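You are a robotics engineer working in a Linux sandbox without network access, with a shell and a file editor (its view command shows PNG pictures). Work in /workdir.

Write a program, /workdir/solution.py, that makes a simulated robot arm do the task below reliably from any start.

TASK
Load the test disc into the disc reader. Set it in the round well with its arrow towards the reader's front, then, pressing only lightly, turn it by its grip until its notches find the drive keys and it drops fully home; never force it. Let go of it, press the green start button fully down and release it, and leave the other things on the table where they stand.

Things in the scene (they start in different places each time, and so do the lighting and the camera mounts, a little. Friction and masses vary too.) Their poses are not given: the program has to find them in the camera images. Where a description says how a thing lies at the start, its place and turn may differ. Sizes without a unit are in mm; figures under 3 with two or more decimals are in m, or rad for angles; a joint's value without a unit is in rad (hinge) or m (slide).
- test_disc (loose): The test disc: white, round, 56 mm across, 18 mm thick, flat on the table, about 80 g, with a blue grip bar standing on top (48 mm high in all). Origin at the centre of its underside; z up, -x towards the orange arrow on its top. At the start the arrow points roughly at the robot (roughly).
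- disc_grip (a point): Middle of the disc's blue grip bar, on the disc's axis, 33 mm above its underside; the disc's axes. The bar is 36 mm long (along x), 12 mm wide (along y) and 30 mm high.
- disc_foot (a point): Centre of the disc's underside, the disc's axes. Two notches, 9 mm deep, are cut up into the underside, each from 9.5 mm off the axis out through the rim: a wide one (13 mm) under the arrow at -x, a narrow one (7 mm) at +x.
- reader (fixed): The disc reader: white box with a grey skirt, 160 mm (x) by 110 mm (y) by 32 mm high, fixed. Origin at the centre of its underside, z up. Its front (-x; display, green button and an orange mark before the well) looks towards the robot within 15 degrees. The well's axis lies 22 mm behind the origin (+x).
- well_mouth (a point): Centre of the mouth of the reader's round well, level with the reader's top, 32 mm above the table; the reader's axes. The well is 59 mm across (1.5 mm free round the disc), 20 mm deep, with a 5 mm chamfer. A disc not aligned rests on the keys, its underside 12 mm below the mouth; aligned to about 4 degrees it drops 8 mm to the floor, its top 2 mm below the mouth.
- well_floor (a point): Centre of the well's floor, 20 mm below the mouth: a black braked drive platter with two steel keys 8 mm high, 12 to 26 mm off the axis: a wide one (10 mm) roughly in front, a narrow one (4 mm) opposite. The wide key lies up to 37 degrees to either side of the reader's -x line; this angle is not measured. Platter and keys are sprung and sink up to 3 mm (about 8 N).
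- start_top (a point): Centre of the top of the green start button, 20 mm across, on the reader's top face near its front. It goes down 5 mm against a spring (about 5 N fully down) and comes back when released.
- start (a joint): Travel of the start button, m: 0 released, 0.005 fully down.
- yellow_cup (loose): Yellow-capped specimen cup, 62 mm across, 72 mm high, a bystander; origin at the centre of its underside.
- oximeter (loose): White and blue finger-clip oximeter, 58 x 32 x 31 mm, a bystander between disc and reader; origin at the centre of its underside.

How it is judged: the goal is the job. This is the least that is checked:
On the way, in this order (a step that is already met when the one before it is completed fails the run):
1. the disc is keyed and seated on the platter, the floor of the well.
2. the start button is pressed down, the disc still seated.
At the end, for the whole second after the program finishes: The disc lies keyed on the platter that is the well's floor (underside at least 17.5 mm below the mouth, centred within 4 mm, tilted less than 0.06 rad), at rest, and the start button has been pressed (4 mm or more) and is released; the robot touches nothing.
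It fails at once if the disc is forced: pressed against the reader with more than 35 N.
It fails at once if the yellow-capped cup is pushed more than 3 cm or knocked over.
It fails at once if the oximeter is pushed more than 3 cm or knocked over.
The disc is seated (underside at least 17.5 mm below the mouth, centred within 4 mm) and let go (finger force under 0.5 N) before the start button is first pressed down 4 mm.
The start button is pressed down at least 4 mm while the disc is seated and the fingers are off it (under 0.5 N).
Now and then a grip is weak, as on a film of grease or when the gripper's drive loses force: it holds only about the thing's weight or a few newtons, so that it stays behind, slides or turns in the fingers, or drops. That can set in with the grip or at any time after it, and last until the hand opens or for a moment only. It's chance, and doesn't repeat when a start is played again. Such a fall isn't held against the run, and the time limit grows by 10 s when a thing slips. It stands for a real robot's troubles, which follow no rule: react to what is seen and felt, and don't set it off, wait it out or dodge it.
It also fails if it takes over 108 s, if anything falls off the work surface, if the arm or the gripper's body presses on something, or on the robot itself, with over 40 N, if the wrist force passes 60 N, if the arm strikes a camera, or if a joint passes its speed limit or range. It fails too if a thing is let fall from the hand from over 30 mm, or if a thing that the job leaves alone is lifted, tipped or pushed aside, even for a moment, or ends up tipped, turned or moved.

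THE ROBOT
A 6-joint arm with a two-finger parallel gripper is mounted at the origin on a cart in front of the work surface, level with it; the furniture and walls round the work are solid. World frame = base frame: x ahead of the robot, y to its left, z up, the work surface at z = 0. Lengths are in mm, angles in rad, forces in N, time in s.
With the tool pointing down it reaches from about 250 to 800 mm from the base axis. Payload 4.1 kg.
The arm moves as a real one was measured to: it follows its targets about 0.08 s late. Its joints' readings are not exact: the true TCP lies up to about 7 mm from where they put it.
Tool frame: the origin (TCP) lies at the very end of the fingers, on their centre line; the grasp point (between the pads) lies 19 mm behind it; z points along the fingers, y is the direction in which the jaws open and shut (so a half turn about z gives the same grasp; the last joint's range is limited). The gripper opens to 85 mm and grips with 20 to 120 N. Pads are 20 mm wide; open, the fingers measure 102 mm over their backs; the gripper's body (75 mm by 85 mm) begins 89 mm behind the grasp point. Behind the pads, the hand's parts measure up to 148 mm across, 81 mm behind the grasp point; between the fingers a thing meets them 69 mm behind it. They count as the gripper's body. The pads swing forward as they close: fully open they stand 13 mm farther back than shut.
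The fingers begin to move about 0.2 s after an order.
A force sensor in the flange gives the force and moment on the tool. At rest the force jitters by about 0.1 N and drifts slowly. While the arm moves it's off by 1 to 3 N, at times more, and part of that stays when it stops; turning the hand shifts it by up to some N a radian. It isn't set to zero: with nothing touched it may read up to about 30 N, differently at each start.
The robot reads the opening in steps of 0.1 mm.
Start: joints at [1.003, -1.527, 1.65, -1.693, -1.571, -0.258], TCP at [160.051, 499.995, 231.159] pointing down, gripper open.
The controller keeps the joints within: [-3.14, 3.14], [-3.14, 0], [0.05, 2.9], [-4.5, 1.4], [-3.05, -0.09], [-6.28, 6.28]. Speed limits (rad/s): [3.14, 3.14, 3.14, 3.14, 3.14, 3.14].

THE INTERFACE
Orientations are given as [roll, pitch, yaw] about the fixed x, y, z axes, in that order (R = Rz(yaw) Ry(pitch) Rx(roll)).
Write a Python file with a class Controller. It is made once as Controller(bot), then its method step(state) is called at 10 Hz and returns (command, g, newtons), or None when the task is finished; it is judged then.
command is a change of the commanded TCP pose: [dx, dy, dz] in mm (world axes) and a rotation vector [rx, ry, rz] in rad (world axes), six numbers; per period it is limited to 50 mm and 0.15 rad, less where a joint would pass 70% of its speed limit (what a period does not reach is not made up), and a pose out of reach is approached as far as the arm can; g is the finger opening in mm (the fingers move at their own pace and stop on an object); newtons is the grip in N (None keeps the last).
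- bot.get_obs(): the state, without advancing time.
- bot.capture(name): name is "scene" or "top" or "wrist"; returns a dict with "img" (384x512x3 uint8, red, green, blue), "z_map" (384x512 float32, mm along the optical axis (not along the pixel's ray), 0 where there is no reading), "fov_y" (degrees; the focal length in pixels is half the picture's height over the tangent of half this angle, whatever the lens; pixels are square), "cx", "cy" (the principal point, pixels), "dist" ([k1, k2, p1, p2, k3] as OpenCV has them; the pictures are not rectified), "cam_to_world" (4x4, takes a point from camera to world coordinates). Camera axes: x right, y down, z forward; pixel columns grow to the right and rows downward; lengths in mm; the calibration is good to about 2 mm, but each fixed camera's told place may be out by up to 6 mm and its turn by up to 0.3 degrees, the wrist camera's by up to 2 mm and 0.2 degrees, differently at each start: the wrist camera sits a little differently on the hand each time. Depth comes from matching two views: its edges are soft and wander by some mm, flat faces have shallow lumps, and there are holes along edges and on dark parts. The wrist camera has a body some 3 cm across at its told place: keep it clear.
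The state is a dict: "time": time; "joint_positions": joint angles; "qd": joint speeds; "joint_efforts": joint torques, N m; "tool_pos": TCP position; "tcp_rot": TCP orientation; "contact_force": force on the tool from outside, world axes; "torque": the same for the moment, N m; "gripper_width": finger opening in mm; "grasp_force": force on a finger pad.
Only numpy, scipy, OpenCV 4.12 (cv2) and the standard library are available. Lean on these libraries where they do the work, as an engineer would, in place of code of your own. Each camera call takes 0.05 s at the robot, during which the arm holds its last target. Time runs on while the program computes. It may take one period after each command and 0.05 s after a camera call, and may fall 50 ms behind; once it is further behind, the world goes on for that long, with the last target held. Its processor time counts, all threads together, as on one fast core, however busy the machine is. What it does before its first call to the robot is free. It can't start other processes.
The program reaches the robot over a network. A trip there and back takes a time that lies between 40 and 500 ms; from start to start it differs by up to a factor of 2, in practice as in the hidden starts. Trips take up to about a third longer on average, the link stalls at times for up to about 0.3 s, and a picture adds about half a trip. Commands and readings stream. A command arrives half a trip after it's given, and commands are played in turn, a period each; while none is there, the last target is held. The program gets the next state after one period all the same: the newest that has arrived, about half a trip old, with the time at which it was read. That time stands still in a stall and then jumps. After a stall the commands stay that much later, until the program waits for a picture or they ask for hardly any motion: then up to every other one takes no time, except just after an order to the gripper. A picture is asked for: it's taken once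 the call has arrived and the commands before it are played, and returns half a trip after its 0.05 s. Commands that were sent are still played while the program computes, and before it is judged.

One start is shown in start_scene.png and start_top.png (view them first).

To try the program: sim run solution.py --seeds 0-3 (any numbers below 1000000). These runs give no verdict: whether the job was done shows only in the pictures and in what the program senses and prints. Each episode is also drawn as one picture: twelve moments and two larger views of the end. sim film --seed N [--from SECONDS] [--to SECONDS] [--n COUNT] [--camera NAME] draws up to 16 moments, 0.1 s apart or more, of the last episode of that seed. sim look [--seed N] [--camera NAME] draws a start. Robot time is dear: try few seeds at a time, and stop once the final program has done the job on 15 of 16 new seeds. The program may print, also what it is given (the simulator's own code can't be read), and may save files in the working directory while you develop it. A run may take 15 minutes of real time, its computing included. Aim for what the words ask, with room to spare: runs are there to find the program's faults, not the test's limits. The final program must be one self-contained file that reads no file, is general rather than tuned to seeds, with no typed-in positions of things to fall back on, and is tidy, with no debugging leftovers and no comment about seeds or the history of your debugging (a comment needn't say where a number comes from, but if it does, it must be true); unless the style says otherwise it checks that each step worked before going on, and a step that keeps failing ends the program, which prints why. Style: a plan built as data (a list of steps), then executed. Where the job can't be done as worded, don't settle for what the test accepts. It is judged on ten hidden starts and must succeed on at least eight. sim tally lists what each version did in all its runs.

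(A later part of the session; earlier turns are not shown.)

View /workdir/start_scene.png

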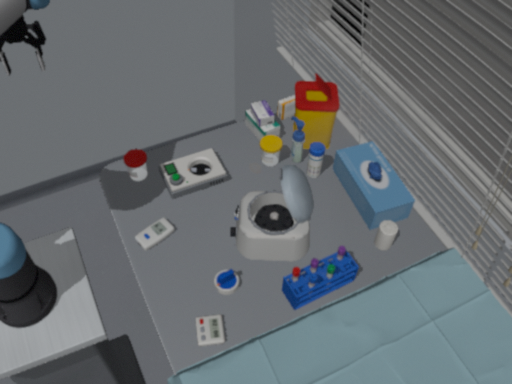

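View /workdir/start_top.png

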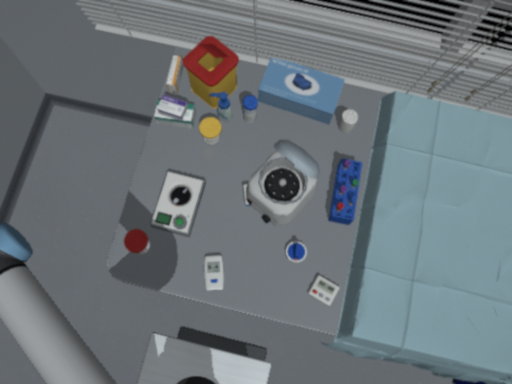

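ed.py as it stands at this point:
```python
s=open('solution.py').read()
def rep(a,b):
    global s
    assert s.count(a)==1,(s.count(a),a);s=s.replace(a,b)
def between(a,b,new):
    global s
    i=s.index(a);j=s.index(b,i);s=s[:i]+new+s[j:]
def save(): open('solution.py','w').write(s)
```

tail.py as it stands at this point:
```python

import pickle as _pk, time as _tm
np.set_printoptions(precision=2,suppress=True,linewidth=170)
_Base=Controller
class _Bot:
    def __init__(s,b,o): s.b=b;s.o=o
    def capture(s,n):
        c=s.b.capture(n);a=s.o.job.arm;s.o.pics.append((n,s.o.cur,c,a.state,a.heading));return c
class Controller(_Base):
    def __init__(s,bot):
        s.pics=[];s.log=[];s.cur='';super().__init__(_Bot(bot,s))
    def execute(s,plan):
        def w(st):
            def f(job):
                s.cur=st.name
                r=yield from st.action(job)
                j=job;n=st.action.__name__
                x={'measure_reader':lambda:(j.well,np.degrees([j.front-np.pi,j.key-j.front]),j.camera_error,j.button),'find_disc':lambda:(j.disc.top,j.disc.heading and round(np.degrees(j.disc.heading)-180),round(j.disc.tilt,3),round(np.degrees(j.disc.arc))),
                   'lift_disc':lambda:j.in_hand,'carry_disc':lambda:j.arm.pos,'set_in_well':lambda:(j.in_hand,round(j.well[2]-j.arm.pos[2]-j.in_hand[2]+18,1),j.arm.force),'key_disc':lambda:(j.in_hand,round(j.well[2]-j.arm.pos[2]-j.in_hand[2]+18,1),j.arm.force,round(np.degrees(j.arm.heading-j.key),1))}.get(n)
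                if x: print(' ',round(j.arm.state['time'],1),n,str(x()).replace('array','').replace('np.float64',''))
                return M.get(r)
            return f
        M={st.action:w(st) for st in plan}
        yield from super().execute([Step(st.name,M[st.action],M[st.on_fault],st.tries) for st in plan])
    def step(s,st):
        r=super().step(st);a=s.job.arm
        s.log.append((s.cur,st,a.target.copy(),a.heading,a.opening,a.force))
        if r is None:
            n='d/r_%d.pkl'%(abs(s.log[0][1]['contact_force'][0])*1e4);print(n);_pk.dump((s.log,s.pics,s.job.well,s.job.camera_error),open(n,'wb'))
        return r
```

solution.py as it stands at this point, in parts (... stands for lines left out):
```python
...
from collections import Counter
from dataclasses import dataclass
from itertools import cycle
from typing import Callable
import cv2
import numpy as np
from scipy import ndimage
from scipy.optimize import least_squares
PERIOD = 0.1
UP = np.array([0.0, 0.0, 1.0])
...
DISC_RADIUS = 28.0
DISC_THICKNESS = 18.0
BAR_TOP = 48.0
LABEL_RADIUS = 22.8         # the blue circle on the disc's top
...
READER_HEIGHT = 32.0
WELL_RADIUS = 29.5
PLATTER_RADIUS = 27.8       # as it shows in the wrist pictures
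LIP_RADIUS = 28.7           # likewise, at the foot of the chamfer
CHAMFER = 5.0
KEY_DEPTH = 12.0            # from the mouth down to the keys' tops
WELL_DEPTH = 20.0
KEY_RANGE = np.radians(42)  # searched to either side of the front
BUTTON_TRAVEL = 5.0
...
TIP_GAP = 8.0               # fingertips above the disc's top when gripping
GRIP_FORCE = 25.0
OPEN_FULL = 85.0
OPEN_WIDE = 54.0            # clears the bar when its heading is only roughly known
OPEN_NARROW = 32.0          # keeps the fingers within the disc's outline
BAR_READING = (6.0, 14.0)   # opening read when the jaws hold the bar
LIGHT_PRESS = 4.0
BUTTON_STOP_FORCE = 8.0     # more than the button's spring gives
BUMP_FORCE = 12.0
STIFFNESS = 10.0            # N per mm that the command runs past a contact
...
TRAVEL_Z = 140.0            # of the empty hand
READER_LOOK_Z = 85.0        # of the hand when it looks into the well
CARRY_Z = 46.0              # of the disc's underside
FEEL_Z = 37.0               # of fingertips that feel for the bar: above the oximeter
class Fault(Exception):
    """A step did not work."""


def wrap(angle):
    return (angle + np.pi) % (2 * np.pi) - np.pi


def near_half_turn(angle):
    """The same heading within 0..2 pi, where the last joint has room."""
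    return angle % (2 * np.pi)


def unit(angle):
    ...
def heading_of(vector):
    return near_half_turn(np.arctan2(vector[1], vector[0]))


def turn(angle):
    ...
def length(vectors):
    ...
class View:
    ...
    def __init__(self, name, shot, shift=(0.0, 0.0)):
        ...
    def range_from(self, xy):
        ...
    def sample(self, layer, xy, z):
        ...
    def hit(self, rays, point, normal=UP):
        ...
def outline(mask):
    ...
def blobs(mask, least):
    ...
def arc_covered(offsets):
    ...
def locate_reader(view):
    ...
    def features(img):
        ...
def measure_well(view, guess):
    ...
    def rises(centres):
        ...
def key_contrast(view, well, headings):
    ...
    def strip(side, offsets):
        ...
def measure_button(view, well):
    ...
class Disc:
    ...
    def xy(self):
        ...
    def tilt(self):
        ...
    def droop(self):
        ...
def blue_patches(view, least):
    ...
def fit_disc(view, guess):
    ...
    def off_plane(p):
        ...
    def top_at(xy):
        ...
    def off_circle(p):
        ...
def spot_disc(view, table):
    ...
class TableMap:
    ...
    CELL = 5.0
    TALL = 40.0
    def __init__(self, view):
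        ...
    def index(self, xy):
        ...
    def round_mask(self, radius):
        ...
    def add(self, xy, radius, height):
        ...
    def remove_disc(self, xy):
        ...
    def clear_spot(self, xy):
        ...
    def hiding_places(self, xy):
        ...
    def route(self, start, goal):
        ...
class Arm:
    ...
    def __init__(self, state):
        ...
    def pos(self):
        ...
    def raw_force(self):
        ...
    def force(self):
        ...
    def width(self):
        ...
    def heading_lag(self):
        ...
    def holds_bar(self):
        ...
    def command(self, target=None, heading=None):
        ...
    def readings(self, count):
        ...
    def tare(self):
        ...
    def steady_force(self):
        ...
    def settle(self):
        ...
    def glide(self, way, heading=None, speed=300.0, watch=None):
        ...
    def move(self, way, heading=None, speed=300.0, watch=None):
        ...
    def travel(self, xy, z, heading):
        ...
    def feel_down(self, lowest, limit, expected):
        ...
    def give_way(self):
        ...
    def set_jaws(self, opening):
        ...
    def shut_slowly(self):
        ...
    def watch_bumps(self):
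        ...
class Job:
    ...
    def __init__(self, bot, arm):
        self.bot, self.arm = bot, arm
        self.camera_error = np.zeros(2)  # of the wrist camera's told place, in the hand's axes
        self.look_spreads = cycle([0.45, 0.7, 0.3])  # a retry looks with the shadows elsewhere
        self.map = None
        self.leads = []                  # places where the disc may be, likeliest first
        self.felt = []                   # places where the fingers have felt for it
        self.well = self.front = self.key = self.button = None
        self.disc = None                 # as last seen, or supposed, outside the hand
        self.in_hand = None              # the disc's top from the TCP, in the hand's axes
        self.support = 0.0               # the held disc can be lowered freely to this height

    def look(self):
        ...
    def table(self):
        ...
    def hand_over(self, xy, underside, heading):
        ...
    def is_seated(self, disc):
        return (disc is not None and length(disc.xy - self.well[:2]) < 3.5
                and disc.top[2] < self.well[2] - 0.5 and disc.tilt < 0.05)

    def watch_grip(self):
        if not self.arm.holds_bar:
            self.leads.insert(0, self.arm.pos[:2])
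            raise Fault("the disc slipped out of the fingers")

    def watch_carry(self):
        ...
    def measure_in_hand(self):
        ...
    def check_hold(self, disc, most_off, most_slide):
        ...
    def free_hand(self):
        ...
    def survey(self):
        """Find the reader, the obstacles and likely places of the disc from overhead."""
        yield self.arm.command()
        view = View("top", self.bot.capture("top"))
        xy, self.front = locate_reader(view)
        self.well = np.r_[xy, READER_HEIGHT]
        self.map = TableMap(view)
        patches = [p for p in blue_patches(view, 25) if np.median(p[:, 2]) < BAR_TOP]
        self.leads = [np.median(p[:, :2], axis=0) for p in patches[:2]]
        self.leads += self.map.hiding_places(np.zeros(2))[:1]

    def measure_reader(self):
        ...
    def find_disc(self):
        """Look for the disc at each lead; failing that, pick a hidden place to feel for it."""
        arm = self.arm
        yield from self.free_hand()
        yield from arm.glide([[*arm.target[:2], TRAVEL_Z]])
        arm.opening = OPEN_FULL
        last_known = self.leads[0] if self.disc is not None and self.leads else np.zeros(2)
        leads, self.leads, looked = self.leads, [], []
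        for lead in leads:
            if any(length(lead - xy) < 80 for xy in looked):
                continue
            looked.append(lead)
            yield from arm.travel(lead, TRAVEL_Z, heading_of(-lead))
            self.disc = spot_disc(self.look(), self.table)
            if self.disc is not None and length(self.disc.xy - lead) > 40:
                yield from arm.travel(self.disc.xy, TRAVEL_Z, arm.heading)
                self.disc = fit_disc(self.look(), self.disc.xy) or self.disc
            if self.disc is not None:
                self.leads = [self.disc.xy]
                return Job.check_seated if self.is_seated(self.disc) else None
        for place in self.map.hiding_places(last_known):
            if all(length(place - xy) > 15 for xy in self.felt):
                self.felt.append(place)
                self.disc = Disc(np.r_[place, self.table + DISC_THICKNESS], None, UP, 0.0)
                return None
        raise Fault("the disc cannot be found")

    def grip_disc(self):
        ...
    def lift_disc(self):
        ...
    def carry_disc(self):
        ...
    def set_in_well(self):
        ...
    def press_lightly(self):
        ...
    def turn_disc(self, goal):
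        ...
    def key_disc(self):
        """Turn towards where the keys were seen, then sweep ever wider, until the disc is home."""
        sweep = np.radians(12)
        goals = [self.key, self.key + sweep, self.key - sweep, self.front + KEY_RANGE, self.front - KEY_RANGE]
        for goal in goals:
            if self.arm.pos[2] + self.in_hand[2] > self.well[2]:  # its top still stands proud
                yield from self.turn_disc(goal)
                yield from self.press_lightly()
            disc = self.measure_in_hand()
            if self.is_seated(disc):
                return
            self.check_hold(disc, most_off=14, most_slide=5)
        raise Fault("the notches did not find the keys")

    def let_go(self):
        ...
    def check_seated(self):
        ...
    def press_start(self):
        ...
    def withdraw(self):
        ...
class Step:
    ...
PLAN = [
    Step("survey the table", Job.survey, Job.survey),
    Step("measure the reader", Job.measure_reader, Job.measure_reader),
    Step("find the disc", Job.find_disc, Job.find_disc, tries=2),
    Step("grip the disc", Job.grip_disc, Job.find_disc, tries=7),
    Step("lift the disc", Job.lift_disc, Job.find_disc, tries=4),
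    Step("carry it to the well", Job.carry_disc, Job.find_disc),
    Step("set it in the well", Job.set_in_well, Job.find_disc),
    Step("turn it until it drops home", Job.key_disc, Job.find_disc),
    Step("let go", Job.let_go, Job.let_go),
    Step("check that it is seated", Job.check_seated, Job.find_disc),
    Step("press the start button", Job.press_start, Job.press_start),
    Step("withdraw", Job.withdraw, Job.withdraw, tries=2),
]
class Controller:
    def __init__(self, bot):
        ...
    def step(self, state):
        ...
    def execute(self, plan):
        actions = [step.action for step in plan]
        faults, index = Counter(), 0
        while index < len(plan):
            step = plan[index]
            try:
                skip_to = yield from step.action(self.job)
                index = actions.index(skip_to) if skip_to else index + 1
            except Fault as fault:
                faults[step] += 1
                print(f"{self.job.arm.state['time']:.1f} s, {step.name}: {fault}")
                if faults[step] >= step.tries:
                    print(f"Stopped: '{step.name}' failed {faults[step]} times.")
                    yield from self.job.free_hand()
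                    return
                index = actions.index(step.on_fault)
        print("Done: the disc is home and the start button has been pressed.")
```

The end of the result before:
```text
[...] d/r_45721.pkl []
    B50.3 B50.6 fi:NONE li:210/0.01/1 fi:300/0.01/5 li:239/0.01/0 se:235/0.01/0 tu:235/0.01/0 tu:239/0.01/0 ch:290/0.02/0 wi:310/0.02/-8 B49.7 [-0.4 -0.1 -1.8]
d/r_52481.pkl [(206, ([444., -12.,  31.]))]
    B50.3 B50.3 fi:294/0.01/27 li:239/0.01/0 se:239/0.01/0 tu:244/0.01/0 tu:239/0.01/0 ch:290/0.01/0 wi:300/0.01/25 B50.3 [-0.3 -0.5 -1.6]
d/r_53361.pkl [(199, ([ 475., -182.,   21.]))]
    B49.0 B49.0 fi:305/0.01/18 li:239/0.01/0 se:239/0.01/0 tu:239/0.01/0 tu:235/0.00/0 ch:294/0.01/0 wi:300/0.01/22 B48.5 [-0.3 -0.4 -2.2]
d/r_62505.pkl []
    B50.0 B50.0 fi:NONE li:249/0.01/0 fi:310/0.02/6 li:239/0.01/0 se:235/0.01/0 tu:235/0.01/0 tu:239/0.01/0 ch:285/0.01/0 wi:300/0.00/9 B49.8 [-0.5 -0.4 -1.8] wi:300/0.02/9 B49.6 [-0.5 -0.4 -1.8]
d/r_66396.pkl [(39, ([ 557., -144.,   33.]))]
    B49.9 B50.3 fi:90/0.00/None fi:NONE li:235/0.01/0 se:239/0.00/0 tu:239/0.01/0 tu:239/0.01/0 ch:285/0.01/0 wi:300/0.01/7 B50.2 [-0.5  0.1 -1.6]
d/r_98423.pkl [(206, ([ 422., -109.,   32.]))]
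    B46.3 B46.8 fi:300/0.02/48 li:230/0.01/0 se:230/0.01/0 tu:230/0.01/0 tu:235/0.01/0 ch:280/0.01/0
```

```bash
cd /workdir; python - <<'E'
from ed import *
rep('disc.top[2] < self.well[2] - 0.5','disc.top[2] < self.well[2]')
rep('''        last_known = self.leads[0] if self.disc is not None and self.leads else np.zeros(2)
''','')
rep('hiding_places(last_known)','hiding_places(self.lost_at)')
rep('''        self.felt = []                   # places''','''        self.lost_at = np.zeros(2)       # feeling for it starts nearest to here
        self.felt = []                   # places''')
rep('''            self.leads.insert(0, self.arm.pos[:2])
            raise''','''            self.lost_at = self.arm.pos[:2]
            self.leads.insert(0, self.lost_at)
            raise''')
rep('self.map.hiding_places(np.zeros(2))[:1]','self.map.hiding_places(self.lost_at)[:1]')
save()
t=open('tail.py').read()
t=t.replace("        s.log.append(","""        if INJ and s.cur.startswith(INJ[0]):
            s.k=getattr(s,'k',0)+1
            if s.k==INJ[1]: s.left=INJ[2];print('  inject',round(st['time'],1),st['tool_pos'])
        if getattr(s,'left',0)>0 and r is not None: s.left-=1;r=(r[0],INJ[3],r[2])
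        s.log.append(""")
open('tail.py','w').write(t)
E
cat > go.sh <<'E'
(cat solution.py; echo "INJ=${2:-None}"; cat tail.py) > dbg.py; sim run dbg.py --seeds $1 | grep -v "drawn\|printed"
E
sh go.sh 19,102; sh go.sh 104 "('carry',12,4,16)"; sh go.sh 105 "('carry',20,4,16)";  sh go.sh 103 "('turn',4,60,14)"
```

```text
seed 19: ran (54.79 s, 0.17 s of it while the program computed)
  peaks (forces smoothed over 0.04 s; joint_speed as a share of its limit): {'wrist_N': 16.34, 'joint_speed': 0.39}
      6.6 measure_reader (([555.61, 103.03,  28.4 ]), ([-12., -14.]), ([0.79, 0.41]), ([476.86,  96.59,  49.79]))
      9.1 find_disc (([539.79, -70.43,  14.4 ]), None, (0.0), 0)
    17.8 s, lift the disc: the disc sits badly in the fingers
      23.5 find_disc (([439.32, -67.67,  15.1 ]), -7, (0.019), 300)
      28.8 lift_disc [-0.12 -0.18 -8.42]
      30.9 carry_disc [555.39 102.91  72.81]
      36.1 set_in_well (([-0.01, -0.31, -8.44]), (11.8), ([-1.83, -0.51,  5.  ]))
      41.5 key_disc (([ 0.02, -0.33, -8.45]), (19.8), ([-0.39,  0.64,  4.39]), (0.0))
    Done: the disc is home and the start button has been pressed.
    d/r_43236.pkl
seed 102: ran (42.79 s, 0.12 s of it while the program computed)
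  peaks (forces smoothed over 0.04 s; joint_speed as a share of its limit): {'wrist_N': 15.7, 'joint_speed': 0.38}
      6.5 measure_reader (([579.31,  78.83,  25.22]), ([ -9. , -29.5]), ([ 0.96, -0.55]), ([500.19,  69.44,  46.42]))
      9.4 find_disc (([ 414.45, -109.18,   11.64]), 33, (0.012), 310)
      15.0 lift_disc [ 0.22  0.08 -7.47]
      18.7 carry_disc [579.48  78.88  70.59]
      23.9 set_in_well (([ 0.25,  0.14, -7.53]), (11.5), ([-1.41, -0.07,  8.16]))
      30.8 key_disc (([ 0.16,  0.27, -7.54]), (19.4), ([-1.35,  0.21,  7.48]), (0.0))
    Done: the disc is home and the start button has been pressed.
    d/r_98423.pkl
2 run
seed 104: ran (53.85 s, 0.22 s of it while the program computed)
  peaks (forces smoothed over 0.04 s; joint_speed as a share of its limit): {'wrist_N': 16.89, 'joint_speed': 0.41}
      6.3 measure_reader (([523.17, 150.02,  29.7 ]), ([-12. ,  -7.5]), ([ 0.27, -0.48]), ([444.68, 140.45,  50.82]))
      9.5 find_disc (([ 461.87, -183.8 ,   16.51]), 0, (0.014), 295)
      15.1 lift_disc [-0.13  0.08 -8.5 ]
      inject 16.5 [448.57 -99.9   72.62]
    17.0 s, carry it to the well: the disc slipped out of the fingers
      21.5 find_disc (([471.1 ,  51.84,  16.53]), -13, (0.016), 290)
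      27.0 lift_disc [-0.13  0.18 -8.56]
      28.6 carry_disc [522.99 150.2   72.66]
      34.4 set_in_well (([-0.21,  0.17, -8.53]), (12.0), ([-2.11,  0.45,  8.21]))
      39.6 key_disc (([-0.16,  0.21, -8.63]), (19.9), ([-1.37,  1.09,  5.14]), (0.0))
    Done: the disc is home and the start button has been pressed.
    d/r_19010.pkl
1 run
seed 105: ran (54.85 s, 0.15 s of it while the program computed)
  peaks (forces smoothed over 0.04 s; joint_speed as a share of its limit): {'wrist_N': 12.47, 'joint_speed': 0.4}
      6.4 measure_reader (([598.48, 239.28,  27.85]), ([ 0., -7.]), ([ 0.83, -2.16]), ([523.34, 214.8 ,  49.24]))
      9.6 find_disc (([478.46, -63.87,  14.38]), 12, (0.011), 260)
      15.5 lift_disc [-0.23 -0.26 -7.87]
      inject 17.8 [544.42 122.37  72.55]
    18.3 s, carry it to the well: the disc slipped out of the fingers
      22.6 find_disc (([608.64, 210.93,  46.37]), 0, (0.007), 300)
      27.9 lift_disc [-0.33 -0.15 -7.87]
      29.1 carry_disc [598.08 239.16  72.23]
      34.6 set_in_well (([-0.29, -0.13, -7.83]), (11.6), ([-0.88,  1.28,  4.76]))
      39.8 key_disc (([-0.34, -0.12, -7.87]), (19.6), ([-0.91,  0.31,  6.44]), (0.0))
    Done: the disc is home and the start button has been pressed.
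    d/r_40615.pkl
1 run
seed 103: ran (64.05 s, 0.21 s of it while the program computed)
  peaks (forces smoothed over 0.04 s; joint_speed as a share of its limit): {'wrist_N': 15.02, 'joint_speed': 0.45}
      6.7 measure_reader (([576.7 ,  85.87,  28.2 ]), ([12. , 24.5]), ([-0.17, -1.81]), ([506.63,  48.55,  49.37]))
      9.8 find_disc (([ 464.23, -229.45,   14.81]), 1, (0.014), 300)
      15.2 lift_disc [-0.01  0.17 -8.13]
      20.2 carry_disc [576.59  86.05  74.23]
      25.3 set_in_well (([-0.07,  0.19, -8.14]), (11.7), ([-2.04,  0.79,  4.96]))
      inject 26.0 [576.66  86.08  42.64]
    26.5 s, turn it until it drops home: the disc slipped out of the fingers
      31.6 find_disc (([576.67,  85.87,  34.56]), 14, (0.014), 300)
      36.7 lift_disc [-0.01  0.24 -8.25]
      37.6 carry_disc [576.6   86.11  72.62]
      43.1 set_in_well (([ 0.09,  0.23, -8.21]), (11.7), ([-1.03, -0.52,  6.8 ]))
      50.1 key_disc (([ 0.11,  0.12, -8.17]), (19.6), ([-1.85, -0.42,  6.2 ]), (0.0))
    Done: the disc is home and the start button has been pressed.
    d/r_24200.pkl
1 run
```

```bash
cd /workdir; sed -n '1,60p;365,800p' solution.py; awk 'length>110' solution.py; python -m pyflakes solution.py
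```

```text
"""Load the test disc into the disc reader and press the start button.

The job is the list PLAN at the end of the file. Each step is a generator that
yields one command per period and raises Fault if it finds that it did not work.

Lengths are in mm, angles in rad, forces in N. The hand always points down. A
heading is a direction in the table's plane; the disc is held with its arrow
along the hand's heading (the tool's x axis), which is the wrist camera's side.
"""
from collections import Counter
from dataclasses import dataclass
from itertools import cycle
from typing import Callable

import cv2
import numpy as np
from scipy import ndimage
from scipy.optimize import least_squares

PERIOD = 0.1
UP = np.array([0.0, 0.0, 1.0])

# The disc.
DISC_RADIUS = 28.0
DISC_THICKNESS = 18.0
BAR_TOP = 48.0
LABEL_RADIUS = 22.8         # the blue circle on the disc's top

# The reader.
READER_HEIGHT = 32.0
WELL_RADIUS = 29.5
PLATTER_RADIUS = 27.8       # as it shows in the wrist pictures
LIP_RADIUS = 28.7           # likewise, at the foot of the chamfer
CHAMFER = 5.0
KEY_DEPTH = 12.0            # from the mouth down to the keys' tops
WELL_DEPTH = 20.0
KEY_RANGE = np.radians(42)  # searched to either side of the front
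BUTTON_TRAVEL = 5.0

# The hand.
TIP_GAP = 8.0               # fingertips above the disc's top when gripping
GRIP_FORCE = 25.0
OPEN_FULL = 85.0
OPEN_WIDE = 54.0            # clears the bar when its heading is only roughly known
OPEN_NARROW = 32.0          # keeps the fingers within the disc's outline
BAR_READING = (6.0, 14.0)   # opening read when the jaws hold the bar
LIGHT_PRESS = 4.0
BUTTON_STOP_FORCE = 8.0     # more than the button's spring gives
BUMP_FORCE = 12.0
STIFFNESS = 10.0            # N per mm that the command runs past a contact

# Heights above the table.
TRAVEL_Z = 140.0            # of the empty hand
READER_LOOK_Z = 85.0        # of the hand when it looks into the well
CARRY_Z = 46.0              # of the disc's underside
FEEL_Z = 37.0               # of fingertips that feel for the bar: above the oximeter


class Fault(Exception):
    """A step did not work."""

    def round_mask(self, radius):
        n = int(radius / self.CELL)
        return np.hypot(*np.mgrid[-n:n + 1, -n:n + 1]) * self.CELL <= radius

    def add(self, xy, radius, height):
        inside = length(self.xy - xy) < radius
        self.height[inside] = np.maximum(self.height[inside], height)

    def remove_disc(self, xy):
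        inside = (length(self.xy - xy) < DISC_RADIUS + 14) & (self.height < BAR_TOP + 6)
        self.height[inside] = 0
        self.no_table[inside] = False

    def clear_spot(self, xy):
        """The nearest place where the disc can stand well clear of everything."""
        room = ndimage.distance_transform_edt((self.height < 10) & ~self.no_table) * self.CELL
        spots = self.xy[(room >= min(DISC_RADIUS + 22, room.max())) & (length(self.xy) > 300)]
        return spots[length(spots - xy).argmin()]

    def hiding_places(self, xy):
        """Where the disc could stand unseen under something large, nearest to `xy` first."""
        cover = ndimage.binary_closing(self.height > BAR_TOP, self.round_mask(15))
        cover = ndimage.binary_opening(cover, self.round_mask(45))
        parts, count = ndimage.label(cover)
        areas = ndimage.sum_labels(cover, parts, range(count + 1)) * self.CELL ** 2
        cover &= areas[parts] < 250 ** 2  # anything larger is furniture beside the table
        spots = self.xy[ndimage.binary_erosion(cover, self.round_mask(20)) & (length(self.xy) < 700)]
        places = []
        while len(spots):
            first = spots[length(spots - xy).argmin()]
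            places.append(spots[length(spots - first) < 32].mean(axis=0))
            spots = spots[length(spots - places[-1]) > 24]
        return places

    def route(self, start, goal):
        """A smooth way for the disc, over bare table if possible, and the height it needs."""
        swept = ndimage.grey_dilation(self.height, footprint=self.round_mask(DISC_RADIUS + 12))
        drop = ndimage.binary_dilation(ndimage.binary_opening(self.no_table, self.round_mask(15)),
                                       self.round_mask(DISC_RADIUS))
        toll = 1 + 3.0 * (swept > 12) + 40.0 * (swept > self.TALL) + 20.0 * drop
        t = np.linspace(0, 1, 80)[:, None]
        side = turn(np.pi / 2) @ (goal - start) / max(length(goal - start), 1e-6)
        bows = np.linspace(-240, 240, 17)
        ways = np.array([start + t * (goal - start) + 3 * t * (1 - t) * (a * (1 - t) + b * t) * side
                         for a in bows for b in bows])
        costs = (toll[self.index(ways[:, 1:])] * length(np.diff(ways, axis=1))).sum(axis=1)
        way = ways[costs.argmin()]
        between = way[(length(way - start) > 40) & (length(way - goal) > 40)]
        tallest = swept[self.index(between)].max(initial=0)
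        return way, (tallest + 14 if tallest > self.TALL else CARRY_Z)


# -------------------------------------------------------------------- motion

class Arm:
    """Motions of the down-pointing hand, as generators of commands."""

    def __init__(self, state):
        self.state = state
        self.target = self.pos.copy()
        self.heading = float(state["tcp_rot"][2])
        self.opening = OPEN_FULL
        self.zero = self.raw_force

    @property
    def pos(self):
        return np.asarray(self.state["tool_pos"], float)

    @property
    def raw_force(self):
        return np.asarray(self.state["contact_force"], float)

    @property
    def force(self):
        return self.raw_force - self.zero

    @property
    def width(self):
        return self.state["gripper_width"]

    @property
    def heading_lag(self):
        return wrap(self.heading - self.state["tcp_rot"][2])

    @property
    def holds_bar(self):
        return self.opening == 0 and BAR_READING[0] < self.width < BAR_READING[1]

    def command(self, target=None, heading=None):
        target = self.target if target is None else np.array(target, float)
        heading = self.heading if heading is None else heading
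        change = np.r_[target - self.target, 0.0, 0.0, heading - self.heading]
        self.target, self.heading = target, heading
        return change, self.opening, GRIP_FORCE

    def readings(self, count):
        """Hold still for `count` fresh states and return their mean raw force."""
        forces = {}
        while len(forces) < count:
            yield self.command()
            forces[self.state["time"]] = self.raw_force
        return np.mean(list(forces.values()), axis=0)

    def tare(self):
        self.zero = yield from self.readings(2)

    def steady_force(self):
        """The force once the last small commands have taken effect."""
        yield from self.readings(3)
        yield from self.settle()
        return (yield from self.readings(2)) - self.zero

    def settle(self):
        """Wait until the arm has played every command and is at rest."""
        for _ in range(25):
            still = np.abs(self.state["qd"]).max() < 0.008
            slack = 0.6 + max(self.force[2], 0) / STIFFNESS
            if still and length(self.pos - self.target) < slack and abs(self.heading_lag) < 0.004:
                return True
            yield self.command()
        return False

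    def glide(self, way, heading=None, speed=300.0, watch=None):
        """Follow a list of points, with a soft start and stop, calling `watch` every period."""
        way = np.vstack([self.target, way])
        along = np.r_[0, np.cumsum(length(np.diff(way, axis=0)) + 1e-9)]
        first, last = self.heading, self.heading if heading is None else heading
        seconds = max(1.5 * along[-1] / speed, 1.3 * abs(last - first), np.sqrt(along[-1] / 150))
        count = int(seconds / PERIOD) + 1
        for i in range(1, count + 1):
            share = (i / count) ** 2 * (3 - 2 * i / count)
            if watch:
                watch()
            point = [np.interp(share * along[-1], along, axis) for axis in way.T]
            yield self.command(point, first + share * (last - first))

    def move(self, way, heading=None, speed=300.0, watch=None):
        """Glide, then make sure that the hand has arrived."""
        yield from self.glide(way, heading, speed, watch)
        if not (yield from self.settle()):
            self.target, self.heading = self.pos.copy(), self.heading - self.heading_lag
            raise Fault("the arm did not reach its target")

    def travel(self, xy, z, heading):
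        """Take the empty hand somewhere, over the top of the things on the table."""
        if length(self.target[:2] - xy) > 45:
            if self.target[2] < TRAVEL_Z:
                yield from self.glide([[*self.target[:2], TRAVEL_Z]])
            if z < TRAVEL_Z:
                yield from self.glide([[*xy, TRAVEL_Z]], heading)
        elif self.target[2] < z:
            yield from self.glide([[*self.target[:2], z]])
        yield from self.move([[*xy, z]], heading)

    def feel_down(self, lowest, limit, expected):
        """Go down until the upward force is `limit`; return that force, or None at `lowest`.

        The command runs only a little ahead of the last reading, and least under load
        or near the heights where contact is `expected`. That bounds the force however
        late the readings come. Side forces are given way to.
        """
        for _ in range(300):
            if self.force[2] > limit or self.target[2] <= lowest:
                force = (yield from self.steady_force())[2]
                if force > 0.8 * limit:
                    return force
                if self.target[2] <= lowest:
                    return None
            lead = 0.5 + 0.3 * np.clip(self.force[2], 0, limit) / STIFFNESS
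            if self.force[2] < 2.2:
                lead = max(lead, min(1.7, *(abs(self.pos[2] - z) for z in expected)))
            z = min(self.target[2], max(self.target[2] - lead / 3, self.pos[2] - lead, lowest))
            yield self.command([*(self.target[:2] + self.give_way()), z])
        raise Fault("the hand does not go down")

    def give_way(self):
        push = self.force[:2]
        return 0.1 * push / length(push) if length(push) > 5 else np.zeros(2)

    def set_jaws(self, opening):
        """Order an opening and wait until the fingers have got there or stopped on something."""
        self.opening = opening
        for _ in range(30):
            before = self.width
            yield from self.readings(1)
            gripping = opening < self.width and self.state["grasp_force"] > 2
            if abs(self.width - opening) < 1.5 or (gripping and abs(self.width - before) < 0.15):
                return

    def shut_slowly(self):
        """Close at a pace that slides a loose thing into the middle without flicking it away."""
        while self.opening > 4:
            self.opening -= 3.5
            yield self.command()
        yield from self.set_jaws(0.0)

    def watch_bumps(self):
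        """Raise on a sudden force, while following the sensor's sideways drift as the hand turns."""
        if length(self.force) > BUMP_FORCE:
            raise Fault("the hand bumped into something")
        self.zero = self.zero + 0.15 * self.force * [1, 1, 0]


# ----------------------------------------------------------------------- job

class Job:
    """The steps of the plan and what they have found out."""

    def __init__(self, bot, arm):
        self.bot, self.arm = bot, arm
        self.camera_error = np.zeros(2)  # of the wrist camera's told place, in the hand's axes
        self.look_spreads = cycle([0.45, 0.7, 0.3])  # a retry looks with the shadows elsewhere
        self.map = None
        self.leads = []                  # places where the disc may be, likeliest first
        self.lost_at = np.zeros(2)       # feeling for it starts nearest to here
        self.felt = []                   # places where the fingers have felt for it
        self.well = self.front = self.key = self.button = None
        self.disc = None                 # as last seen, or supposed, outside the hand
        self.in_hand = None              # the disc's top from the TCP, in the hand's axes
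        self.support = 0.0               # the held disc can be lowered freely to this height

    def look(self):
        return View("wrist", self.bot.capture("wrist"), -turn(self.arm.heading) @ self.camera_error)

    @property
    def table(self):
        """The height at which the wrist camera sees the table."""
        return self.well[2] - READER_HEIGHT

    def hand_over(self, xy, underside, heading):
        """The TCP position that puts the held disc's axis at `xy` and its underside at a height."""
        return np.r_[xy - turn(heading) @ self.in_hand[:2], underside + DISC_THICKNESS - self.in_hand[2]]

    def is_seated(self, disc):
        return (disc is not None and length(disc.xy - self.well[:2]) < 3.5
                and disc.top[2] < self.well[2] and disc.tilt < 0.05)

    def watch_grip(self):
        if not self.arm.holds_bar:
            self.lost_at = self.arm.pos[:2]
            self.leads.insert(0, self.lost_at)
            raise Fault("the disc slipped out of the fingers")

    def watch_carry(self):
        self.watch_grip()
        self.arm.watch_bumps()

    def measure_in_hand(self):
        """Look at the held disc and note how it sits in the fingers."""
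        self.watch_grip()
        disc = fit_disc(self.look(), self.arm.pos[:2])
        if disc is None:
            raise Fault("the disc cannot be seen in the hand")
        offset = disc.top - self.arm.pos
        self.in_hand = np.r_[turn(-self.arm.heading) @ offset[:2], offset[2]]
        return disc

    def check_hold(self, disc, most_off, most_slide):
        """Raise unless the disc hangs level, arrow forward and well inside the fingers."""
        if disc.heading is None or abs(wrap(disc.heading - self.arm.heading)) > 0.15:
            raise Fault("the arrow does not point the way the hand does")
        if length(self.in_hand[:2]) > most_off or abs(self.in_hand[2] + TIP_GAP) > most_slide or disc.tilt > 0.08:
            raise Fault("the disc sits badly in the fingers")

    def free_hand(self):
        """Set down whatever the hand holds and open it."""
        arm = self.arm
        if arm.opening > 0:
            return
        yield from arm.settle()
        if arm.holds_bar:
            self.leads.insert(0, arm.pos[:2])
            disc = fit_disc(self.look(), arm.pos[:2])
            fall = disc.top[2] - DISC_THICKNESS - disc.droop - self.support if disc else 0.0
            touch = arm.pos[2] - fall
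            if fall > 5:
                yield from arm.move([[*arm.target[:2], touch + 4]], speed=80)
                yield from arm.tare()
            yield from arm.feel_down(self.table + DISC_THICKNESS - 5, LIGHT_PRESS, [touch])
        yield from arm.set_jaws(OPEN_NARROW)

    def survey(self):
        """Find the reader, the obstacles and likely places of the disc from overhead."""
        yield self.arm.command()
        view = View("top", self.bot.capture("top"))
        xy, self.front = locate_reader(view)
        self.well = np.r_[xy, READER_HEIGHT]
        self.map = TableMap(view)
        patches = [p for p in blue_patches(view, 25) if np.median(p[:, 2]) < BAR_TOP]
        self.leads = [np.median(p[:, :2], axis=0) for p in patches[:2]]
        self.leads += self.map.hiding_places(self.lost_at)[:1]

    def measure_reader(self):
        """Measure the well, keys and button at two headings of the hand.

        The well seems to move as the hand turns by just the error in the camera's
        place, so the two views also give that error.
        """
        headings = self.front + next(self.look_spreads) * np.array([-1, 1])
        keys = self.front + np.linspace(-KEY_RANGE, KEY_RANGE, 169)
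        self.camera_error = np.zeros(2)
        wells, buttons, contrast = [], [], 0
        for heading in headings:
            yield from self.arm.travel(self.well[:2], READER_LOOK_Z, heading)
            view = self.look()
            wells.append(measure_well(view, self.well[:2]))
            buttons.append(measure_button(view, wells[-1]))
            contrast = contrast + key_contrast(view, wells[-1], keys)
        turns = [turn(heading) for heading in headings]
        error = np.linalg.solve(turns[0] - turns[1], (wells[0] - wells[1])[:2])
        if length(error) > 6:
            raise Fault("the two views of the well disagree")
        shift = np.r_[np.mean(turns, axis=0) @ error, 0.0]
        self.camera_error = error
        rough = self.well[:2]
        self.well, self.button = np.mean(wells, axis=0) - shift, np.mean(buttons, axis=0) - shift
        self.key = keys[ndimage.gaussian_filter1d(contrast, 3).argmax()]
        self.map.xy += self.well[:2] - rough  # takes out the overhead camera's error
        self.map.add(self.button[:2], 18, self.button[2])

    def find_disc(self):
        """Look for the disc at each lead; failing that, pick a hidden place to feel for it."""
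        arm = self.arm
        yield from self.free_hand()
        yield from arm.glide([[*arm.target[:2], TRAVEL_Z]])
        arm.opening = OPEN_FULL
        leads, self.leads, looked = self.leads, [], []
        for lead in leads:
            if any(length(lead - xy) < 80 for xy in looked):
                continue
            looked.append(lead)
            yield from arm.travel(lead, TRAVEL_Z, heading_of(-lead))
            self.disc = spot_disc(self.look(), self.table)
            if self.disc is not None and length(self.disc.xy - lead) > 40:
                yield from arm.travel(self.disc.xy, TRAVEL_Z, arm.heading)
                self.disc = fit_disc(self.look(), self.disc.xy) or self.disc
            if self.disc is not None:
                self.leads = [self.disc.xy]
                return Job.check_seated if self.is_seated(self.disc) else None
        for place in self.map.hiding_places(self.lost_at):
            if all(length(place - xy) > 15 for xy in self.felt):
                self.felt.append(place)
                self.disc = Disc(np.r_[place, self.table + DISC_THICKNESS], None, UP, 0.0)
                return None
        raise Fault("the disc cannot be found")

    def grip_disc(self):
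        """Close the jaws on the bar; they centre and straighten it as they close."""
        arm, disc = self.arm, self.disc
        xy = disc.xy + 0.5 * (BAR_TOP - DISC_THICKNESS) * disc.normal[:2]
        z = disc.top[2] + TIP_GAP + 0.7 * disc.droop
        heading, arm.opening = disc.heading, OPEN_NARROW
        if heading is None:
            heading, arm.opening = heading_of(-xy), OPEN_WIDE
        if disc.arc == 0:
            z, arm.opening = self.table + FEEL_Z, OPEN_FULL
        if length(arm.target[:2] - xy) > 45:
            yield from arm.travel(xy, TRAVEL_Z, heading)
        yield from arm.move([[*xy, disc.top[2] + 42]], heading)
        yield from arm.set_jaws(arm.opening)
        yield from arm.tare()
        yield from arm.move([[*xy, z]], speed=45, watch=arm.watch_bumps)
        yield from (arm.shut_slowly() if disc.heading is None else arm.set_jaws(0.0))
        self.support = disc.top[2] - DISC_THICKNESS
        self.in_hand = np.array([0.0, 0.0, disc.top[2] - z])
        self.leads = [xy]
        if not arm.holds_bar:
            raise Fault("the fingers did not close on the bar")
        self.felt = []

    def lift_disc(self):
        """Lift the disc, bring it into the open if it lay hidden or askew, and check the hold."""
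        arm, disc = self.arm, self.disc
        if self.support < self.table + 8:
            self.map.remove_disc(disc.xy)
        underside = max(CARRY_Z, self.support + 14) + disc.droop
        yield from arm.move([self.hand_over(arm.target[:2], underside, arm.heading)], speed=120,
                            watch=self.watch_grip)
        yield from arm.tare()
        in_well = length(disc.xy - self.well[:2]) < 10
        if not in_well and (disc.arc < np.radians(220) or disc.tilt > 0.08):
            spot = self.map.clear_spot(disc.xy)
            yield from arm.move([[*spot, arm.target[2]]], speed=150, watch=self.watch_carry)
            self.support = self.table
        self.check_hold(self.measure_in_hand(), most_off=7, most_slide=5)

    def carry_disc(self):
        """Bring the disc over the well, its arrow towards the reader's front."""
        arm = self.arm
        over_well = self.hand_over(self.well[:2], self.well[2] + 10, self.front)
        way, underside = self.map.route(arm.target[:2], over_well[:2])
        z = max(arm.target[2], self.hand_over(self.well[:2], underside, self.front)[2])
        if z > arm.target[2] + 3:
            yield from arm.glide([[*arm.target[:2], z]], watch=self.watch_grip)
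        self.support = self.well[2]
        yield from arm.glide(np.c_[way, np.full(len(way), z)], self.front, 220, self.watch_carry)
        yield from arm.move([np.r_[over_well[:2], min(z, over_well[2] + 10)]], watch=self.watch_grip)
        self.leads = [self.well[:2]]

    def set_in_well(self):
        """Line the disc up with the well and lower it until it presses lightly on something."""
        arm = self.arm
        disc = self.measure_in_hand()
        above = self.hand_over(self.well[:2], self.well[2] + 1 + disc.droop, arm.heading)
        yield from arm.move([np.r_[above[:2], max(above[2], arm.target[2] - 3)], above], speed=60)
        yield from arm.tare()
        self.check_hold(disc, most_off=14, most_slide=15)
        yield from self.press_lightly()
        if self.well[2] - self.measure_in_hand().top[2] + DISC_THICKNESS < KEY_DEPTH - 2:
            raise Fault("the disc caught on the well's edge")

    def press_lightly(self):
        """Lower the disc until the sprung platter pushes back, allowing for a slide in the fingers."""
        arm = self.arm
        lowest = self.well[2] - WELL_DEPTH + DISC_THICKNESS - 5
        stops = [self.hand_over(self.well[:2], self.well[2] - depth, arm.heading)[2]
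                 for depth in (KEY_DEPTH, WELL_DEPTH)]
        force = yield from arm.feel_down(lowest, 0.75 * LIGHT_PRESS, stops)
        self.watch_grip()
        if force is None:
            raise Fault("the disc met nothing in the well")
        yield arm.command(arm.target + [0, 0, (force - LIGHT_PRESS) / STIFFNESS])

    def turn_disc(self, goal):
        """Turn the pressed disc about its axis until the keys let go of it or `goal` is reached."""
        arm = self.arm
        pressed = (yield from arm.readings(2))[2] - arm.zero[2]
        recent = [pressed] * 2
        while abs(goal - arm.heading) > 1e-6 and max(recent[-2:]) > 0.35 * pressed:
            self.watch_carry()
            rate = np.radians(1.0) if abs(arm.heading_lag) < np.radians(4) else 0.0
            heading = arm.heading + np.clip(goal - arm.heading, -rate, rate)
            swing = (turn(arm.heading) - turn(heading)) @ self.in_hand[:2]
            yield arm.command(arm.target + np.r_[swing + arm.give_way(), 0.0], heading)
            recent.append(arm.force[2])
        if length(self.in_hand[:2]) > most_off or abs(self.in_hand[2] + TIP_GAP) > most_slide or disc.tilt > 0.08:
```

```bash
cd /workdir; python - <<'E'
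from ed import *
between('def near_half_turn','def unit','')
rep('''    return near_half_turn(np.arctan2(vector[1], vector[0]))
''','''    """The vector's heading, in the full turn that the last joint's range allows."""
    return wrap(np.arctan2(vector[1], vector[0]) - 2.2) + 2.2
''')
rep('''        if length(self.in_hand[:2]) > most_off or abs(self.in_hand[2] + TIP_GAP) > most_slide or disc.tilt > 0.08:
''','''        slide = abs(self.in_hand[2] + TIP_GAP)
        if length(self.in_hand[:2]) > most_off or slide > most_slide or disc.tilt > MOST_TILT:
''')
rep('disc.tilt > 0.08):','disc.tilt > MOST_TILT):')
rep('LIGHT_PRESS = 4.0\n','MOST_TILT = 0.08            # of a disc that counts as level\nLIGHT_PRESS = 4.0\n')
rep('''        if disc.arc == 0:
''','''        if unseen:
''')
rep('''        xy = disc.xy + 0.5 * (BAR''','''        unseen = disc.arc == 0
        xy = disc.xy + 0.5 * (BAR''')
rep('''        yield from arm.move([[*xy, z]], speed=45, watch=arm.watch_bumps)
''','''        yield from arm.move([[*xy, z + 4 if unseen else z]], speed=45, watch=arm.watch_bumps)
        if unseen and (yield from arm.feel_down(z, LIGHT_PRESS, [z - 2])):
            raise Fault("a finger came down on something")
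''')
rep('''            if self.arm.pos[2] + self.in_hand[2] > self.well[2]:  # its top still stands proud
                yield from self.turn_disc(goal)
                yield from self.press_lightly()
''','''            depth = self.well[2] - (self.arm.pos[2] + self.in_hand[2] - DISC_THICKNESS)
            if depth < KEY_DEPTH + 2.5:  # the keys are not in the notches yet
                yield from self.turn_disc(goal)
            yield from self.press_lightly()
''')
rep('''                    yield from self.job.free_hand()
                    return''','''                    with suppress(Fault):
                        yield from self.job.free_hand()
                    return''')
rep('from dataclasses','from contextlib import suppress\nfrom dataclasses')
save()
E
sed -n '795,900p' solution.py; sim run solution.py --seeds 200-207
```

```text
        recent = [pressed] * 2
        while abs(goal - arm.heading) > 1e-6 and max(recent[-2:]) > 0.35 * pressed:
            self.watch_carry()
            rate = np.radians(1.0) if abs(arm.heading_lag) < np.radians(4) else 0.0
            heading = arm.heading + np.clip(goal - arm.heading, -rate, rate)
            swing = (turn(arm.heading) - turn(heading)) @ self.in_hand[:2]
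            yield arm.command(arm.target + np.r_[swing + arm.give_way(), 0.0], heading)
            recent.append(arm.force[2])
        yield from arm.settle()

    def key_disc(self):
        """Turn towards where the keys were seen, then sweep ever wider, until the disc is home."""
        sweep = np.radians(12)
        goals = [self.key, self.key + sweep, self.key - sweep, self.front + KEY_RANGE, self.front - KEY_RANGE]
        for goal in goals:
            depth = self.well[2] - (self.arm.pos[2] + self.in_hand[2] - DISC_THICKNESS)
            if depth < KEY_DEPTH + 2.5:  # the keys are not in the notches yet
                yield from self.turn_disc(goal)
            yield from self.press_lightly()
            disc = self.measure_in_hand()
            if self.is_seated(disc):
                return
            self.check_hold(disc, most_off=14, most_slide=5)
        raise Fault("the notches did not find the keys")

    def let_go(self):
        """Ease off, open the jaws and rise clear of the bar."""
        arm = self.arm
        yield from arm.glide([arm.target + [0, 0, 1.2]])
        yield from arm.set_jaws(OPEN_NARROW)
        if arm.width < OPEN_NARROW - 5:
            raise Fault("the fingers did not open")
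        yield from arm.move([[*arm.target[:2], READER_LOOK_Z]], speed=150)

    def check_seated(self):
        """See that the disc lies home by itself."""
        yield from self.arm.settle()
        self.leads = [self.well[:2]]
        if not self.is_seated(fit_disc(self.look(), self.well[:2])):
            raise Fault("the disc does not lie home in the well")

    def press_start(self):
        """Press the button with the shut fingers until it meets its stop, then release it."""
        arm, button = self.arm, self.button
        above = [*button[:2], READER_LOOK_Z]
        arm.opening = 0.0
        yield from arm.glide([above], self.front)
        yield from arm.move([button + [0, 0, 6]], speed=100)
        yield from arm.set_jaws(0.0)
        yield from arm.tare()
        bottom = button[2] - BUTTON_TRAVEL
        force = yield from arm.feel_down(bottom - 5, BUTTON_STOP_FORCE, [bottom])
        reached = arm.pos[2]
        yield from arm.move([above], speed=100)
        if force is None or reached > button[2]:
            raise Fault("the button did not go fully down")

    def withdraw(self):
        """Rise, and see that the button is back up and the disc still home."""
        self.arm.opening = OPEN_FULL
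        yield from self.arm.move([[*self.well[:2], TRAVEL_Z]])
        yield from self.arm.set_jaws(OPEN_FULL)
        view = self.look()
        if abs(measure_button(view, self.well)[2] - self.button[2]) > 2:
            raise Fault("the button did not come back up")
        if not self.is_seated(fit_disc(view, self.well[:2])):
            raise Fault("the disc no longer lies home")


@dataclass(frozen=True)
class Step:
    name: str
    action: Callable            # may return the action to skip ahead to
    on_fault: Callable          # the action to go on from after a fault
    tries: int = 3


PLAN = [
    Step("survey the table", Job.survey, Job.survey),
    Step("measure the reader", Job.measure_reader, Job.measure_reader),
    Step("find the disc", Job.find_disc, Job.find_disc, tries=2),
    Step("grip the disc", Job.grip_disc, Job.find_disc, tries=7),
    Step("lift the disc", Job.lift_disc, Job.find_disc, tries=4),
    Step("carry it to the well", Job.carry_disc, Job.find_disc),
    Step("set it in the well", Job.set_in_well, Job.find_disc),
    Step("turn it until it drops home", Job.key_disc, Job.find_disc),
    Step("let go", Job.let_go, Job.let_go),
    Step("check that it is seated", Job.check_seated, Job.find_disc),
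    Step("press the start button", Job.press_start, Job.press_start),
    Step("withdraw", Job.withdraw, Job.withdraw, tries=2),
]


class Controller:
    def __init__(self, bot):
        self.bot = bot
        self.job = None
        self.commands = None

    def step(self, state):
        if self.job is None:
            self.job = Job(self.bot, Arm(state))
            self.commands = self.execute(PLAN)
        self.job.arm.state = state
        return next(self.commands, None)

seed 200: ran (60.93 s, 0.17 s of it while the program computed)
  peaks (forces smoothed over 0.04 s; joint_speed as a share of its limit): {'wrist_N': 13.69, 'joint_speed': 0.37}
  printed:
    19.9 s, lift the disc: the disc sits badly in the fingers
    Done: the disc is home and the start button has been pressed.
seed 201: ran (43.1 s, 0.21 s of it while the program computed)
  peaks (forces smoothed over 0.04 s; joint_speed as a share of its limit): {'wrist_N': 14.77, 'joint_speed': 0.42}
  printed:
    Done: the disc is home and the start button has been pressed.
seed 202: ran (41.36 s, 0.17 s of it while the program computed)
  peaks (forces smoothed over 0.04 s; joint_speed as a share of its limit): {'wrist_N': 18.54, 'joint_speed': 0.45}
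  printed:
    Done: the disc is home and the start button has been pressed.
seed 203: ran (45.42 s, 0.18 s of it while the program computed)
  peaks (forces smoothed over 0.04 s; joint_speed as a share of its limit): {'wrist_N': 12.58, 'joint_speed': 0.37}
  printed:
    Done: the disc is home and the start button has been pressed.
seed 204: ran (56.84 s, 0.28 s of it while the program computed)
  peaks (forces smoothed over 0.04 s; joint_speed as a share of its limit): {'wrist_N': 14.8, 'joint_speed': 0.39}
  printed:
    16.1 s, lift the disc: the disc slipped out of the fingers
    Done: the disc is home and the start button has been pressed.
seed 205: ran (49.26 s, 0.17 s of it while the program computed)
  peaks (forces smoothed over 0.04 s; joint_speed as a share of its limit): {'wrist_N': 15.56, 'joint_speed': 0.41}
  printed:
    Done: the disc is home and the start button has been pressed.
seed 206: ran (42.43 s, 0.19 s of it while the program computed)
  peaks (forces smoothed over 0.04 s; joint_speed as a share of its limit): {'wrist_N': 16.49, 'joint_speed': 0.44}
  printed:
    Done: the disc is home and the start button has been pressed.
seed 207: ran (46.27 s, 0.23 s of it while the program computed)
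  peaks (forces smoothed over 0.04 s; joint_speed as a share of its limit): {'wrist_N': 12.47, 'joint_speed': 0.41}
  printed:
    Done: the disc is home and the start button has been pressed.
seed 200 drawn, picture: /workdir/pics/film_36_200.png
seed 201 drawn, picture: /workdir/pics/film_36_201.png
seed 202 drawn, picture: /workdir/pics/film_36_202.png
seed 203 drawn, picture: /workdir/pics/film_36_203.png
seed 204 drawn, picture: /workdir/pics/film_36_204.png
seed 205 drawn, picture: /workdir/pics/film_36_205.png
seed 206 drawn, picture: /workdir/pics/film_36_206.png
seed 207 drawn, picture: /workdir/pics/film_36_207.png
8 run
```

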